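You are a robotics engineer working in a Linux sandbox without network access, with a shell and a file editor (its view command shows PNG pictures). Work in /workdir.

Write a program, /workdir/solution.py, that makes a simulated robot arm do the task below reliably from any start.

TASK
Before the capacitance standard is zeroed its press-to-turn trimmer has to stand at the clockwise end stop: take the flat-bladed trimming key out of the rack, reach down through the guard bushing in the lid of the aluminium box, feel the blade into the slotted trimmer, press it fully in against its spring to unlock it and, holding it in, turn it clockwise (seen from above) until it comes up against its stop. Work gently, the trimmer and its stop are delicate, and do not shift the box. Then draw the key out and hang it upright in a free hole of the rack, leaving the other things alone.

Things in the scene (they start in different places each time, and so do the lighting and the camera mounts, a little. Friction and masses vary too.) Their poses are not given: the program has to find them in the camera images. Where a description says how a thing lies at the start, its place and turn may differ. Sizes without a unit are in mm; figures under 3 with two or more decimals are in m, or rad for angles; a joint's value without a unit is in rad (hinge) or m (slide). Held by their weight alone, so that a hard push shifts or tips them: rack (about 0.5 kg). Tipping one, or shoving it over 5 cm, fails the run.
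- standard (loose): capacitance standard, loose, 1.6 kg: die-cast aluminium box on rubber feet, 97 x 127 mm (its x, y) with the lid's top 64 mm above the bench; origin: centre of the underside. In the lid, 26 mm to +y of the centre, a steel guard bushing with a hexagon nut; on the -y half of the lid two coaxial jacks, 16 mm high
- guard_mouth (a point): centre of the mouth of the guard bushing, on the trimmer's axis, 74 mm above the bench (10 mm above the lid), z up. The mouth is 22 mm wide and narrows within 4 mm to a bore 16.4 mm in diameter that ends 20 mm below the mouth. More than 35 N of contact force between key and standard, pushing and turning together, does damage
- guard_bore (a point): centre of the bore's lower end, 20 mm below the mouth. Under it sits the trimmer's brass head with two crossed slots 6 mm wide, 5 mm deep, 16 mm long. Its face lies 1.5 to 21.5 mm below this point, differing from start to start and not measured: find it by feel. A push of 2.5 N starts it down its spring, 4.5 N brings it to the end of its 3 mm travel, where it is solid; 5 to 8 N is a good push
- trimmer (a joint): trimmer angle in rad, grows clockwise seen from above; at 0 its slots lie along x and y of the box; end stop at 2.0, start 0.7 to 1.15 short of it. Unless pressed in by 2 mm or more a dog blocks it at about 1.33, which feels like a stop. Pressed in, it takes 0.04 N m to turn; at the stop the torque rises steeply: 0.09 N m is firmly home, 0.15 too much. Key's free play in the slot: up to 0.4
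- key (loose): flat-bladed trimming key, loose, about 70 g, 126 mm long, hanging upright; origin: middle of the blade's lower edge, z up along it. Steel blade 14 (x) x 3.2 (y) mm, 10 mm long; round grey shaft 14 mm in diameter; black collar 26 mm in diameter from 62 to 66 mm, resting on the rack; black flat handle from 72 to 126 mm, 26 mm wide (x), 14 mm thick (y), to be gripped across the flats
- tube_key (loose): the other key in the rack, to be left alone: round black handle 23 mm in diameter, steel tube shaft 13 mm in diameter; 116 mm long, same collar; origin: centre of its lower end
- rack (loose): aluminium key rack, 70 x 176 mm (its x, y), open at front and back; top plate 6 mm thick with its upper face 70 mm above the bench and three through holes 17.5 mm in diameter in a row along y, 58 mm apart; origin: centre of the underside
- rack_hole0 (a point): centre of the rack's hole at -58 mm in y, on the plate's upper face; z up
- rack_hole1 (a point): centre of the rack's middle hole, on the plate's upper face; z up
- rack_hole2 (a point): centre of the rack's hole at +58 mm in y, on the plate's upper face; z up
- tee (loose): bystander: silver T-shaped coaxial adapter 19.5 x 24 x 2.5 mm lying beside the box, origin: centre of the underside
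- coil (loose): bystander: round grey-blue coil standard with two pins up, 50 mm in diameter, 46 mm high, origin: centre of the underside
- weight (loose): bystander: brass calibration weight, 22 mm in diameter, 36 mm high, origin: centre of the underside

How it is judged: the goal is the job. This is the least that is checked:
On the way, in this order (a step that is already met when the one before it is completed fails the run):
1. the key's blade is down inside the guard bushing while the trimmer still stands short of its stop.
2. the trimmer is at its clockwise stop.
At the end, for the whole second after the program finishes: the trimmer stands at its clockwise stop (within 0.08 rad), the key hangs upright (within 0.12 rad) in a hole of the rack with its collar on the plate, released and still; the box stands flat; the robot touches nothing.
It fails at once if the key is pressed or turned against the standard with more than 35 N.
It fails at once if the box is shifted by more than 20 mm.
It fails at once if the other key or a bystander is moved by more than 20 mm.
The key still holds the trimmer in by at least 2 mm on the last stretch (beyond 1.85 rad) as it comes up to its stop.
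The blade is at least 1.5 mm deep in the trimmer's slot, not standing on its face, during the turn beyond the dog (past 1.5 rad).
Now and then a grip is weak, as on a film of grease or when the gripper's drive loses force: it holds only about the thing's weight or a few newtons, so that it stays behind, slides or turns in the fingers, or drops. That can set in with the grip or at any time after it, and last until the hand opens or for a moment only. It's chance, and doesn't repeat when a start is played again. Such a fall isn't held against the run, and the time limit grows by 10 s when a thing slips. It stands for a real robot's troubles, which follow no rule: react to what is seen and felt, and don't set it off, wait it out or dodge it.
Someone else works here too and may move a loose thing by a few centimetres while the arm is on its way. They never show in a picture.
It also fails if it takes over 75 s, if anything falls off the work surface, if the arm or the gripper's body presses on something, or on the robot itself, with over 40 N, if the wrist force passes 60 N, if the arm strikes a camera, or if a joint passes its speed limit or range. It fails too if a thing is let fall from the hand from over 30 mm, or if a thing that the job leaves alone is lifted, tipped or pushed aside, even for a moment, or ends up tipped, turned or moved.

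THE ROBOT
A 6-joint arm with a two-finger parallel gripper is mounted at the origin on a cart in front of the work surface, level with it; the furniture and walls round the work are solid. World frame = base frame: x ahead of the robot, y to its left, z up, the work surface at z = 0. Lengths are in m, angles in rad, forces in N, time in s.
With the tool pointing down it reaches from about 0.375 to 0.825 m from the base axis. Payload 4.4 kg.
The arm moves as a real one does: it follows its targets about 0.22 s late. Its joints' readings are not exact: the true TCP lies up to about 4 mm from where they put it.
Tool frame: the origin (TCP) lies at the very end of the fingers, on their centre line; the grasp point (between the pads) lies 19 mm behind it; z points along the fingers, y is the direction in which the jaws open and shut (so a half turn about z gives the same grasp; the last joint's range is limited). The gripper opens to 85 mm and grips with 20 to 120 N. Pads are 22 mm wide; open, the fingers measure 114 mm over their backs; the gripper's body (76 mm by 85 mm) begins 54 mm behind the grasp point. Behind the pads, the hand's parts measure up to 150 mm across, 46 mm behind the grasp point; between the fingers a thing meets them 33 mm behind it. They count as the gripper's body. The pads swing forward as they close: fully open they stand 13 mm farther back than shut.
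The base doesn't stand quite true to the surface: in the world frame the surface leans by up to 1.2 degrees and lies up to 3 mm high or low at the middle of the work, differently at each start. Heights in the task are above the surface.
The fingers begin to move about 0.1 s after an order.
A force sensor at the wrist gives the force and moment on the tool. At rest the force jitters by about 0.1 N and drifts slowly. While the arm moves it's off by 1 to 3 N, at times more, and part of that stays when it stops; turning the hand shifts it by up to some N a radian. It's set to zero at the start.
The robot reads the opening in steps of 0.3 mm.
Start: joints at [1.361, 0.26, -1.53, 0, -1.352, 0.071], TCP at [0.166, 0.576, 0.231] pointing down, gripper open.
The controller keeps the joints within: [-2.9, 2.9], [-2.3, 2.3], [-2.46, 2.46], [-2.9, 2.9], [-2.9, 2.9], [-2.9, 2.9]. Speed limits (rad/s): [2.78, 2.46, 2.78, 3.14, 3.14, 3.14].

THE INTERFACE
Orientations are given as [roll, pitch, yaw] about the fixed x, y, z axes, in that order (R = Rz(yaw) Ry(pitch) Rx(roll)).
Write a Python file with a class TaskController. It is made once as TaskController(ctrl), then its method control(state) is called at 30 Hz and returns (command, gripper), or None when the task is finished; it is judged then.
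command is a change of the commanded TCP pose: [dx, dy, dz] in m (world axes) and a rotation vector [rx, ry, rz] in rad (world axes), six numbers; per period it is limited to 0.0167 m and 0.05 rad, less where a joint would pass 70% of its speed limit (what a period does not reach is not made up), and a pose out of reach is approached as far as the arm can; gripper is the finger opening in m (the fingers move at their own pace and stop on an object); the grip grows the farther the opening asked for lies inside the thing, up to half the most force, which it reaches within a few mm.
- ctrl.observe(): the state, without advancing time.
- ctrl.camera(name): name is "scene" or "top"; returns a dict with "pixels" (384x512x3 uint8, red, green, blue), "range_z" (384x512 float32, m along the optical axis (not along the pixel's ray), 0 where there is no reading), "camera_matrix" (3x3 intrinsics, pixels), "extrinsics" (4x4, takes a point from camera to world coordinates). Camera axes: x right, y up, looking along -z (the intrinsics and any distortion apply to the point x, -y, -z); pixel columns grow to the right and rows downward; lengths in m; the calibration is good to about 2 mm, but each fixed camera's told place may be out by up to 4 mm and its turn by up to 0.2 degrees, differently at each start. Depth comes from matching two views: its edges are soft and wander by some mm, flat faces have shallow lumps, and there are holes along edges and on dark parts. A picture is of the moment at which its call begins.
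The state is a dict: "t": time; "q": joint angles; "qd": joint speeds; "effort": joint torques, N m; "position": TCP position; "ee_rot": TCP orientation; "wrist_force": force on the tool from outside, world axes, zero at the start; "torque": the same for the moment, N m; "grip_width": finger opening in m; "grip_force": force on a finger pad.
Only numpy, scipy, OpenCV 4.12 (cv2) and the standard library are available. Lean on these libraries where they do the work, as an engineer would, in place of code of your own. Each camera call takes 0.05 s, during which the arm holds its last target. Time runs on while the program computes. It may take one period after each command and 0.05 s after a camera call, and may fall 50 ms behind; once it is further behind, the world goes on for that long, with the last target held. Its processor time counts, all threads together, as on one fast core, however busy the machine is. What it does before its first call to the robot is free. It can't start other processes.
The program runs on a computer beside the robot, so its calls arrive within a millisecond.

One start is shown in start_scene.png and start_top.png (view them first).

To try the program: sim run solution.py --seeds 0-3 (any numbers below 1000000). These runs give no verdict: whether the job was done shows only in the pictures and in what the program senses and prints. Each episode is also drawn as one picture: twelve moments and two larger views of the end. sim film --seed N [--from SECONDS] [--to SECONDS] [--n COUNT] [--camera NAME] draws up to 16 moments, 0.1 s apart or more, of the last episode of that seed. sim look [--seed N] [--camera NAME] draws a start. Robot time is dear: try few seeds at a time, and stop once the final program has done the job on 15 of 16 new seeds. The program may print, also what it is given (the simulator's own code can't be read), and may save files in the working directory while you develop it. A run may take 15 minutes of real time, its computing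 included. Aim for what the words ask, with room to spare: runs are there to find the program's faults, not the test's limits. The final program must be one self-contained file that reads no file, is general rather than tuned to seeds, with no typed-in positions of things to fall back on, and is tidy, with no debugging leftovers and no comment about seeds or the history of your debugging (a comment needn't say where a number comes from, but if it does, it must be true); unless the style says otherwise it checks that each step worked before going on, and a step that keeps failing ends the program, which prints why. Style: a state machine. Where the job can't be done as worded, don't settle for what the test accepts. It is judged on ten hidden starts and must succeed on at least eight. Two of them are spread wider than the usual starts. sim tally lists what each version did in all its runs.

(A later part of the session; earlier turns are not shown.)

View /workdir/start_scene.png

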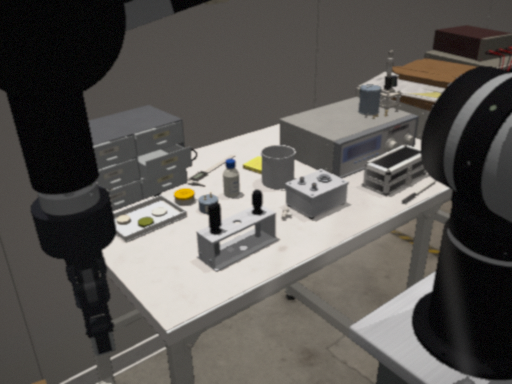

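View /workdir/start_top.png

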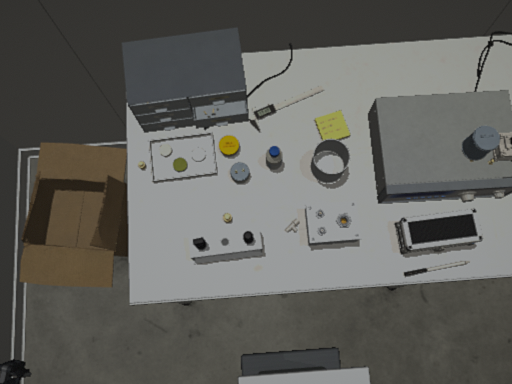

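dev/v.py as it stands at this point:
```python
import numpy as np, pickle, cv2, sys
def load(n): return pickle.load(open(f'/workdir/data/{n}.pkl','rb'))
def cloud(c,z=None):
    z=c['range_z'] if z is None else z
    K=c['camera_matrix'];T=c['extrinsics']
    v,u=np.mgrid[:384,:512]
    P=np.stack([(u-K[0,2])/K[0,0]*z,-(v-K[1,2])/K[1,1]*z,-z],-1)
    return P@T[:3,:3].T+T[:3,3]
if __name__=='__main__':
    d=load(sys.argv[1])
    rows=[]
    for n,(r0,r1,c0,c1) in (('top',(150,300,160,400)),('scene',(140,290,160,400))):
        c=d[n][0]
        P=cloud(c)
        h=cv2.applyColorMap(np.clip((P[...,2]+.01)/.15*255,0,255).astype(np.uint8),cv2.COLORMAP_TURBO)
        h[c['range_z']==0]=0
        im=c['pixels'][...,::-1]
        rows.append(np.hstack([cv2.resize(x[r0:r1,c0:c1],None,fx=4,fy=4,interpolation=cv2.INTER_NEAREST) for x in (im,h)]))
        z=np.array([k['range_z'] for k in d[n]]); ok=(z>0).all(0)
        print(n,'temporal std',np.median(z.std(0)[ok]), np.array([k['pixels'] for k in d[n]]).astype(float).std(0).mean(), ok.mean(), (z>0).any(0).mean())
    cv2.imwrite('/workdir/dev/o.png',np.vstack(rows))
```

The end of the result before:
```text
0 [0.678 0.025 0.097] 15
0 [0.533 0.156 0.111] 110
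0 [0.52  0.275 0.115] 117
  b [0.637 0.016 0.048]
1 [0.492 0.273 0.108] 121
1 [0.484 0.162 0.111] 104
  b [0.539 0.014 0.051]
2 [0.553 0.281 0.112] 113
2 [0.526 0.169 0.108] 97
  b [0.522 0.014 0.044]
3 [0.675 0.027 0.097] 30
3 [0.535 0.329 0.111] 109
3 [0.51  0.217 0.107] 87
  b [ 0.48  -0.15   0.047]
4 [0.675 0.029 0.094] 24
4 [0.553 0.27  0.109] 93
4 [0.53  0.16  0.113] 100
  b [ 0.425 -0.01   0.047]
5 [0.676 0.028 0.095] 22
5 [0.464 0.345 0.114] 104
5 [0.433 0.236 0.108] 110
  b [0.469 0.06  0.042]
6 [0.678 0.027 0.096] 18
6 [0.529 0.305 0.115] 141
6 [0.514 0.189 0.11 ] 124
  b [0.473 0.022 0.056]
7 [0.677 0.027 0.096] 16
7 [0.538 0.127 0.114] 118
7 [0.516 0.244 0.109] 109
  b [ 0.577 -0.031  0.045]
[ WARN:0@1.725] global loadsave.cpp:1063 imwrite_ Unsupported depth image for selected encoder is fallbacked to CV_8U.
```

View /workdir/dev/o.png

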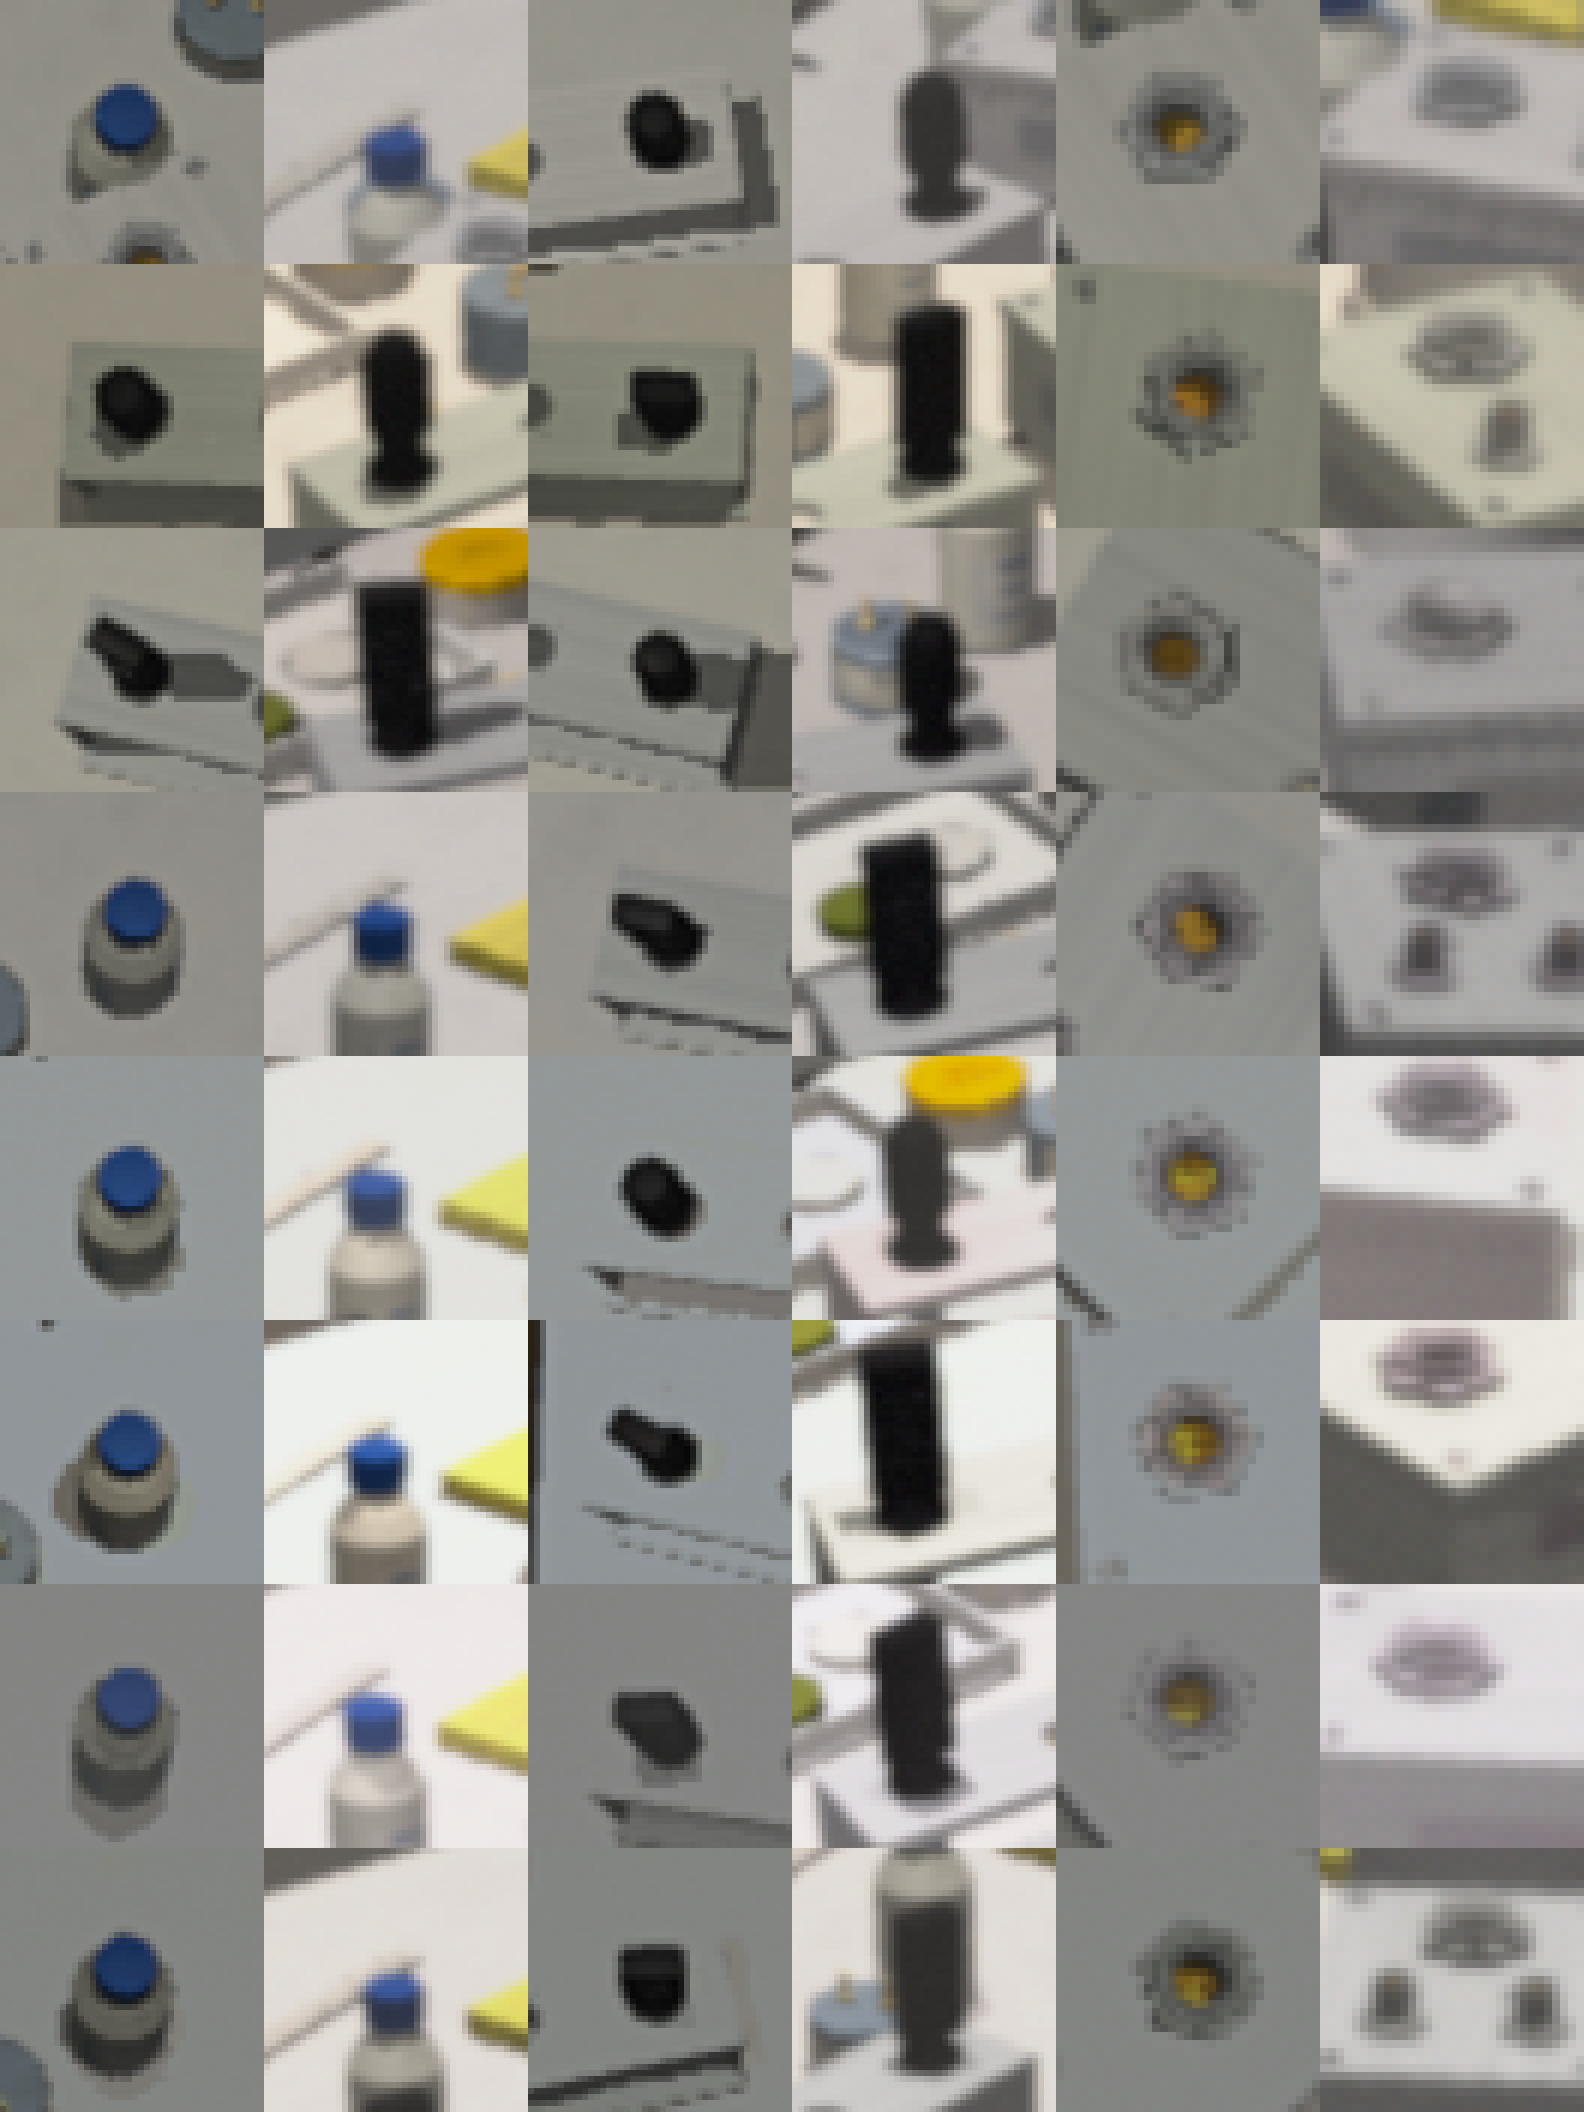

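```bash
cd /workdir/dev; cat > p.py <<'E'
from v import *
rows=[]
for i in range(14):
    d=load(f's{i}'); out=[]
    row=[]
    for n in('top','scene'):
        c=d[n][0]; z=np.array([k['range_z'] for k in d[n]]); z0=z[0]; z=z.sum(0)/np.maximum((z>0).sum(0),1)
        P=cloud(c,z); m=(z>0)&(P[...,0]>.36)&(P[...,0]<.8)&(P[...,1]>-.35)&(P[...,1]<.38)&(abs(P[...,2])<.025)
        p=P[m]; A=np.c_[p[:,0]-.55,p[:,1],np.ones(len(p))]; w=np.ones(len(p),bool)
        for t in(.015,.008,.005,.005,.005):
            k=np.linalg.lstsq(A[w],p[w,2],rcond=None)[0]; w=abs(A@k-p[:,2])<t
        out.append(f"{n} tilt {np.degrees(k[:2]).round(2)} z {k[2]*1e3:.1f} sd {np.std((A@k-p[:,2])[w])*1e3:.1f}")
        if i<2:
            for zz in (z0,d[n][3]['range_z'],z):
                P=cloud(c,zz); r=P[...,2]-(k[0]*(P[...,0]-.55)+k[1]*P[...,1]+k[2])
                row.append(cv2.applyColorMap(np.clip(r/.01*128+128,0,255).astype(np.uint8),cv2.COLORMAP_TURBO))
    if row: rows+= [np.hstack(row[:3]),np.hstack(row[3:])]
    print(i,*out)
cv2.imwrite('o.png',np.vstack(rows))
E
python3 p.py
```

View /workdir/dev/o.png

```text
0 top tilt [0.15 0.65] z 3.6 sd 2.1 scene tilt [0.27 0.9 ] z 4.1 sd 2.1
1 top tilt [-0.86  0.05] z -2.1 sd 2.2 scene tilt [-0.33  0.19] z -2.7 sd 1.9
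2 top tilt [0.54 0.91] z -1.6 sd 2.2 scene tilt [0.95 0.83] z -6.6 sd 2.0
3 top tilt [1.38 0.27] z -1.5 sd 2.2 scene tilt [1.49 0.27] z 0.9 sd 2.1
4 top tilt [-0.6  -0.17] z 1.1 sd 2.1 scene tilt [-0.39 -0.13] z 6.9 sd 1.9
5 top tilt [-0.03  1.06] z -2.2 sd 2.2 scene tilt [0.15 1.27] z -0.6 sd 2.2
6 top tilt [-0.49  0.22] z 4.2 sd 2.2 scene tilt [-0.38  0.22] z 4.8 sd 2.0
7 top tilt [0.87 1.05] z -0.3 sd 2.1 scene tilt [1.05 0.99] z 0.9 sd 2.0
8 top tilt [-0.27 -0.07] z -1.7 sd 2.2 scene tilt [ 0.01 -0.1 ] z 6.6 sd 2.0
9 top tilt [-0.59 -0.34] z 4.1 sd 2.1 scene tilt [-0.47 -0.39] z 0.1 sd 2.0
10 top tilt [-0.62  0.63] z 1.4 sd 2.1 scene tilt [-0.73  0.48] z 4.3 sd 1.9
11 top tilt [ 0.59 -0.39] z -0.7 sd 2.1 scene tilt [ 0.59 -0.49] z -2.3 sd 1.9
12 top tilt [ 0.99 -0.39] z 1.1 sd 2.2 scene tilt [ 0.97 -0.7 ] z 4.4 sd 1.9
13 top tilt [-0.39  0.3 ] z 5.2 sd 2.1 scene tilt [-0.02  0.12] z 7.3 sd 2.0
```

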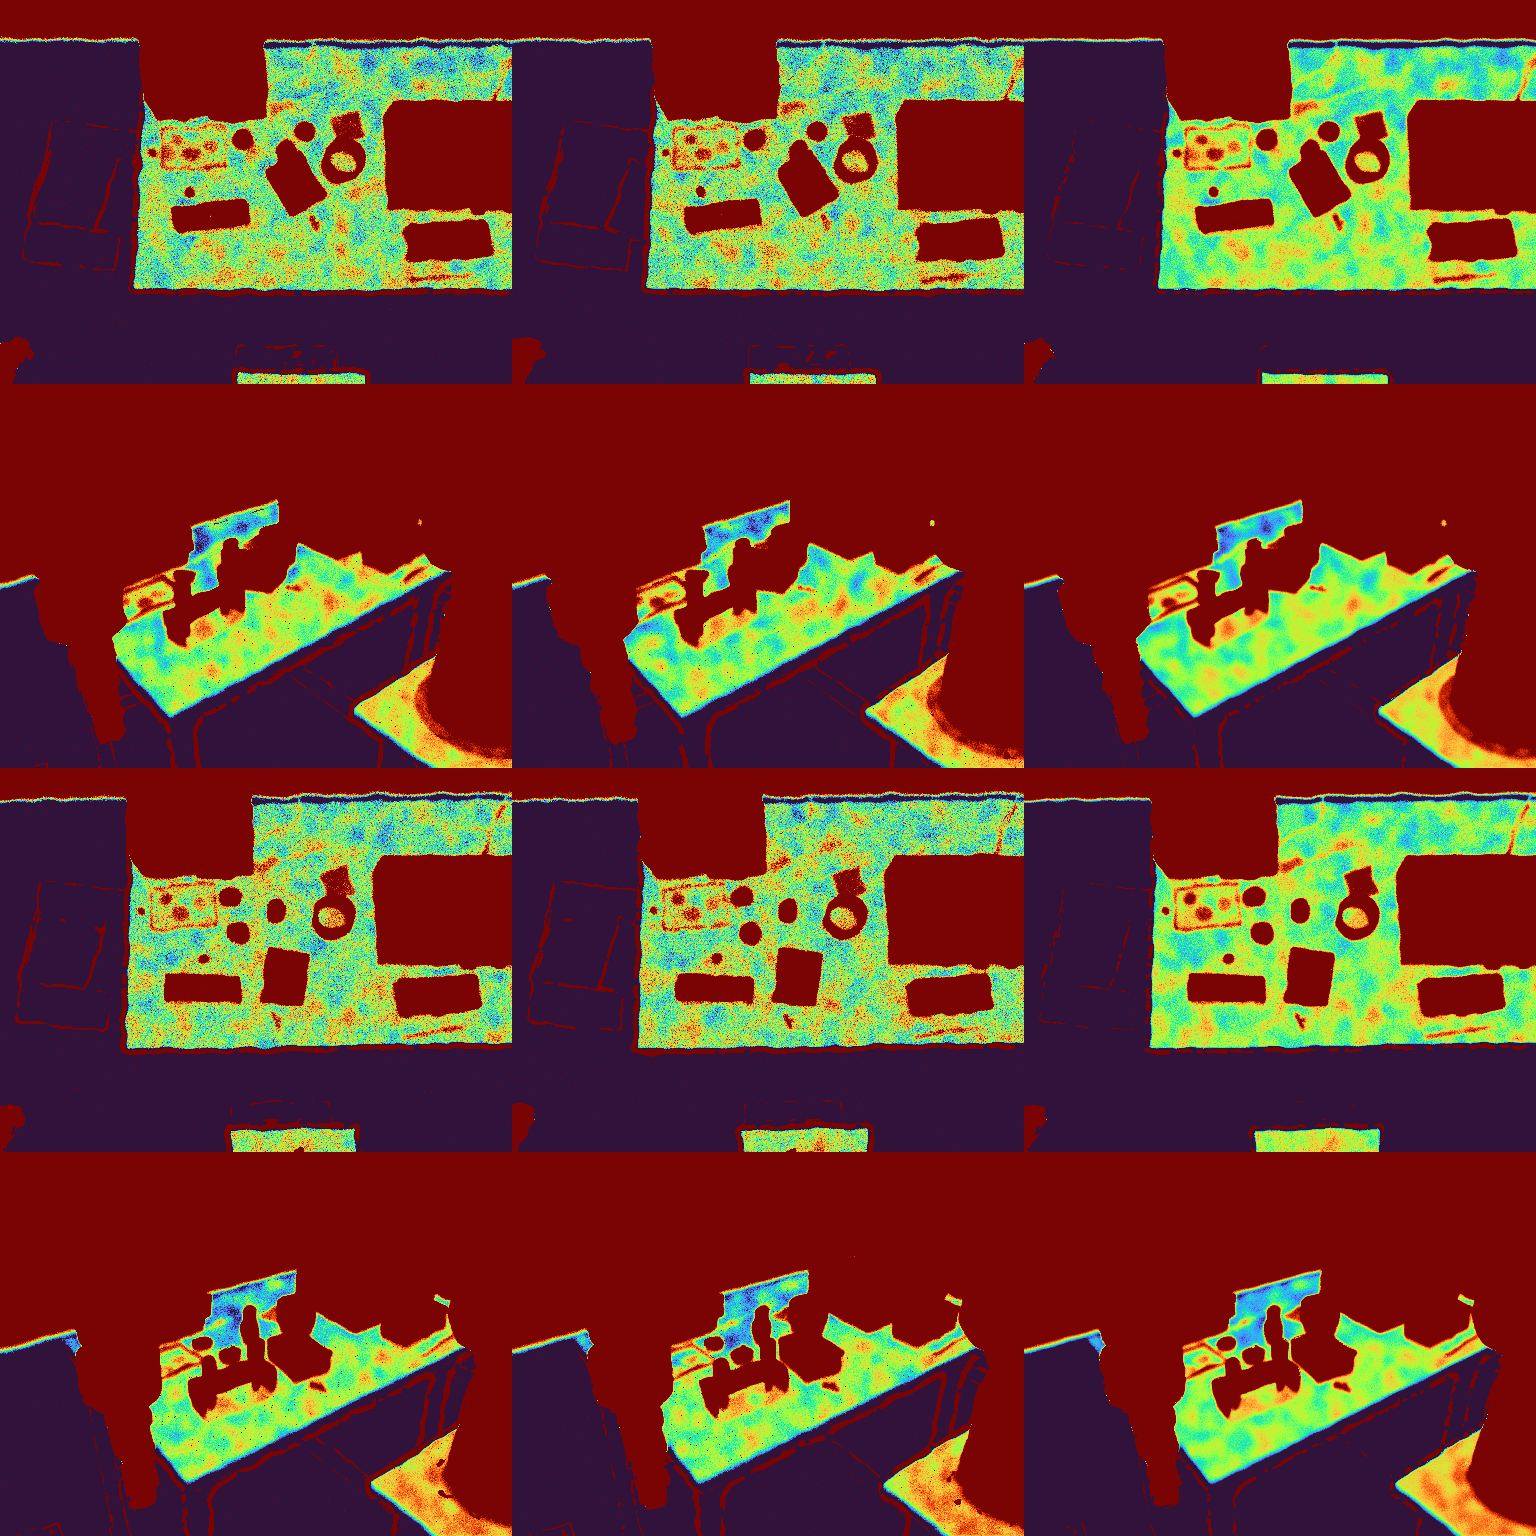

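```bash
cd /workdir/dev; cat > per.py <<'E'
import numpy as np, cv2
from scipy import ndimage, optimize
from scipy.spatial.transform import Rotation

def rz(a):
    c,s=np.cos(a),np.sin(a); return np.array([[c,-s,0],[s,c,0],[0,0,1.]])
class View:
    def __init__(s, frames, bench=np.eye(4)):
        s.K=frames[0]['camera_matrix']; s.T=np.linalg.inv(bench)@frames[0]['extrinsics']
        s.rgb=np.mean([f['pixels'] for f in frames],0,dtype=np.float32); s.grey=s.rgb.mean(-1)
        z=np.array([f['range_z'] for f in frames]); n=(z>0).sum(0)
        z=z.sum(0)/np.maximum(n,1)
        z=np.where(n>0,z,cv2.medianBlur(z.astype(np.float32),5)); z[z==0]=np.nan
        v,u=np.indices(z.shape)
        s.P=np.stack([(u-s.K[0,2])/s.K[0,0]*z,(s.K[1,2]-v)/s.K[1,1]*z,-z],-1)@s.T[:3,:3].T+s.T[:3,3]
        s.h=s.P[...,2].astype(np.float32)
    def project(s,P):
        p=(np.asarray(P)-s.T[:3,3])@s.T[:3,:3]
        return np.stack([s.K[0,2]-s.K[0,0]*p[...,0]/p[...,2],s.K[1,2]+s.K[1,1]*p[...,1]/p[...,2]],-1)
    def sample(s,img,P,interp=cv2.INTER_LINEAR):
        uv=s.project(P).astype(np.float32)
        return cv2.remap(img,uv,None,interp,borderMode=cv2.BORDER_REPLICATE)
def fit_bench(view):
    p=view.P[::2,::2].reshape(-1,3); p=p[(p[:,0]>.33)&(np.hypot(p[:,0],p[:,1])<1.0)&(abs(p[:,2])<.03)]
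    A=np.c_[p[:,:2],np.ones(len(p))]; w=np.ones(len(p),bool)
    for t in(.015,.008,.005,.004,.004):
        k=np.linalg.lstsq(A[w],p[w,2],rcond=None)[0]; w=abs(A@k-p[:,2])<t
    B=np.eye(4); B[:3,:3]=Rotation.from_rotvec([k[1],-k[0],0]).as_matrix(); B[2,3]=k[2]
    return B
def grid(c,half,step,yaw=0):
    x,y=np.meshgrid(np.arange(-half[0],half[0]+1e-9,step),np.arange(-half[1],half[1]+1e-9,step),indexing='ij')
    L=np.stack([x,y,0*x],-1); return L, L@rz(yaw).T+c
def rect_sd(L,size):
    return np.maximum(abs(L[...,0])-size[0]/2,abs(L[...,1])-size[1]/2)
def find_slab(view,size,h):
    _,G=grid([.58,0,h],(.32,.56),.004)
    H=view.sample(view.h,G); s=np.nan_to_num(abs(H-h-.003)<.014).astype(np.float32)
    L,_=grid([0,0,0],(.108,.108),.004); best=(-9,)
    for a in np.arange(0,np.pi,np.pi/30):
        sd=rect_sd(L@rz(a),size); i=sd<-.002; o=(sd>.004)&(sd<.016)
        r=cv2.filter2D(s,-1,(i/i.sum()-o/o.sum()).astype(np.float32),borderType=cv2.BORDER_CONSTANT)
        k=np.unravel_index(r.argmax(),r.shape)
        if r[k]>best[0]: best=(r[k],G[k],a)
    sc,c,a=best
    L,G=grid(c,(size[0]/2+.02,size[1]/2+.02),.002,a)
    H=view.sample(view.h,G); ok=np.isfinite(H); G=G[ok]; H=np.clip(H[ok]/h,.5,1)
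    def res(p):
        sd=rect_sd((G-[p[0],p[1],0])@rz(p[2]),size)
        return np.clip(.85-(sd-p[3])/.025,.5,1)-H
    r=optimize.least_squares(res,[c[0],c[1],a,0],loss='soft_l1',f_scale=.05,x_scale=[.001,.001,.02,.001])
    return sc,np.array([r.x[0],r.x[1],h]),r.x[2],r.x[3]
E
cat > t1.py <<'E'
from v import load
from per import *
import time
lids=[];racks=[]
for i in range(14):
    d=load(f's{i}'); t=time.time(); B=fit_bench(View(d['top'])); v=View(d['top'],B)
    sc,c,a,g=find_slab(v,(.097,.127),.064)
    L,G=grid(c,(.06,.075),.0005,a); im=v.sample(v.rgb,G,cv2.INTER_CUBIC)
    y=im[...,0]-im[...,2]
    if y[110:130,190:215].mean()<y[110:130,85:110].mean(): im=im[::-1,::-1]; a+=np.pi
    lids.append(im/np.median(im)*150)
    s2,c2,a2,g2=find_slab(v,(.052,.170),.070)
    L,G=grid(c2,(.06,.1),.0005,a2); im=v.sample(v.rgb,G,cv2.INTER_CUBIC); racks.append(im/np.median(im)*150)
    print(i,round(sc,2),c.round(4),round(a,3),round(g,4),'|',round(s2,2),c2.round(4),round(a2,3),round(g2,4),time.time()-t)
lids+=[np.mean(lids,0)]; racks+=[np.mean(racks,0)]
m=lambda x:np.vstack([np.hstack(x[i:i+5]) for i in (0,5,10)])
a,b=m(lids),m(racks); a=np.pad(a,((0,0),(0,b.shape[1]-a.shape[1]),(0,0)))
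cv2.imwrite('o.png',np.clip(np.vstack([a,b]),0,255).astype(np.uint8)[...,::-1])
cv2.imwrite('o2.png',cv2.resize(np.clip((lids[-1]-150)*2+180,0,255).astype(np.uint8)[...,::-1],None,fx=4,fy=4))
E
python3 t1.py
```

View /workdir/dev/o.png

View /workdir/dev/o2.png

```text
0 0.92 [0.6066 0.0093 0.064 ] 5.233 -0.0043 | 0.76 [0.5247 0.2161 0.07  ] 0.129 -0.0029 1.8519105911254883
1 0.96 [0.5093 0.0148 0.064 ] 4.559 -0.0046 | 0.73 [0.4858 0.2178 0.07  ] -0.055 -0.0027 1.6156346797943115
2 0.96 [ 0.507  -0.0011  0.064 ] 5.759 -0.0037 | 0.76 [0.5401 0.2263 0.07  ] 2.888 -0.0022 1.7014200687408447
3 0.94 [ 0.4543 -0.1349  0.064 ] 4.104 -0.0045 | 0.76 [0.5236 0.2724 0.07  ] 2.936 -0.0023 1.678400993347168
4 0.93 [0.4441 0.0062 0.064 ] 2.306 -0.0052 | 0.75 [0.5396 0.2146 0.07  ] 2.941 -0.0033 1.7482619285583496
5 0.91 [0.4654 0.0312 0.064 ] 0.026 -0.0059 | 0.74 [0.4486 0.29   0.07  ] 2.868 -0.0032 1.8576316833496094
6 0.94 [0.4551 0.0022 0.064 ] 5.488 -0.005 | 0.73 [0.518  0.2469 0.07  ] 3.045 -0.0025 1.5836443901062012
7 0.92 [ 0.5546 -0.0145  0.064 ] 3.939 -0.0054 | 0.74 [0.528  0.1873 0.07  ] 0.187 -0.0029 1.5850160121917725
8 0.96 [0.5413 0.0329 0.064 ] 3.891 -0.0042 | 0.75 [0.4233 0.1877 0.07  ] -0.055 -0.0023 1.5429341793060303
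9 0.92 [ 0.4777 -0.0819  0.064 ] 2.022 -0.0055 | 0.74 [0.4408 0.1587 0.07  ] 0.249 -0.0033 1.526829719543457
10 0.94 [ 0.4511 -0.1304  0.064 ] 0.559 -0.0048 | 0.74 [0.4384 0.1181 0.07  ] 0.181 -0.003 1.5197272300720215
11 0.95 [ 0.4942 -0.1227  0.064 ] 4.661 -0.0039 | 0.76 [0.4466 0.1783 0.07  ] 2.899 -0.0037 1.5081028938293457
12 0.91 [ 0.4567 -0.045   0.064 ] 0.889 -0.0058 | 0.73 [0.4645 0.1693 0.07  ] 2.907 -0.0031 1.5435731410980225
13 0.91 [ 0.4703 -0.1612  0.064 ] 2.478 -0.0058 | 0.77 [0.4789 0.1574 0.07  ] 2.844 -0.0028 1.481684923171997
```

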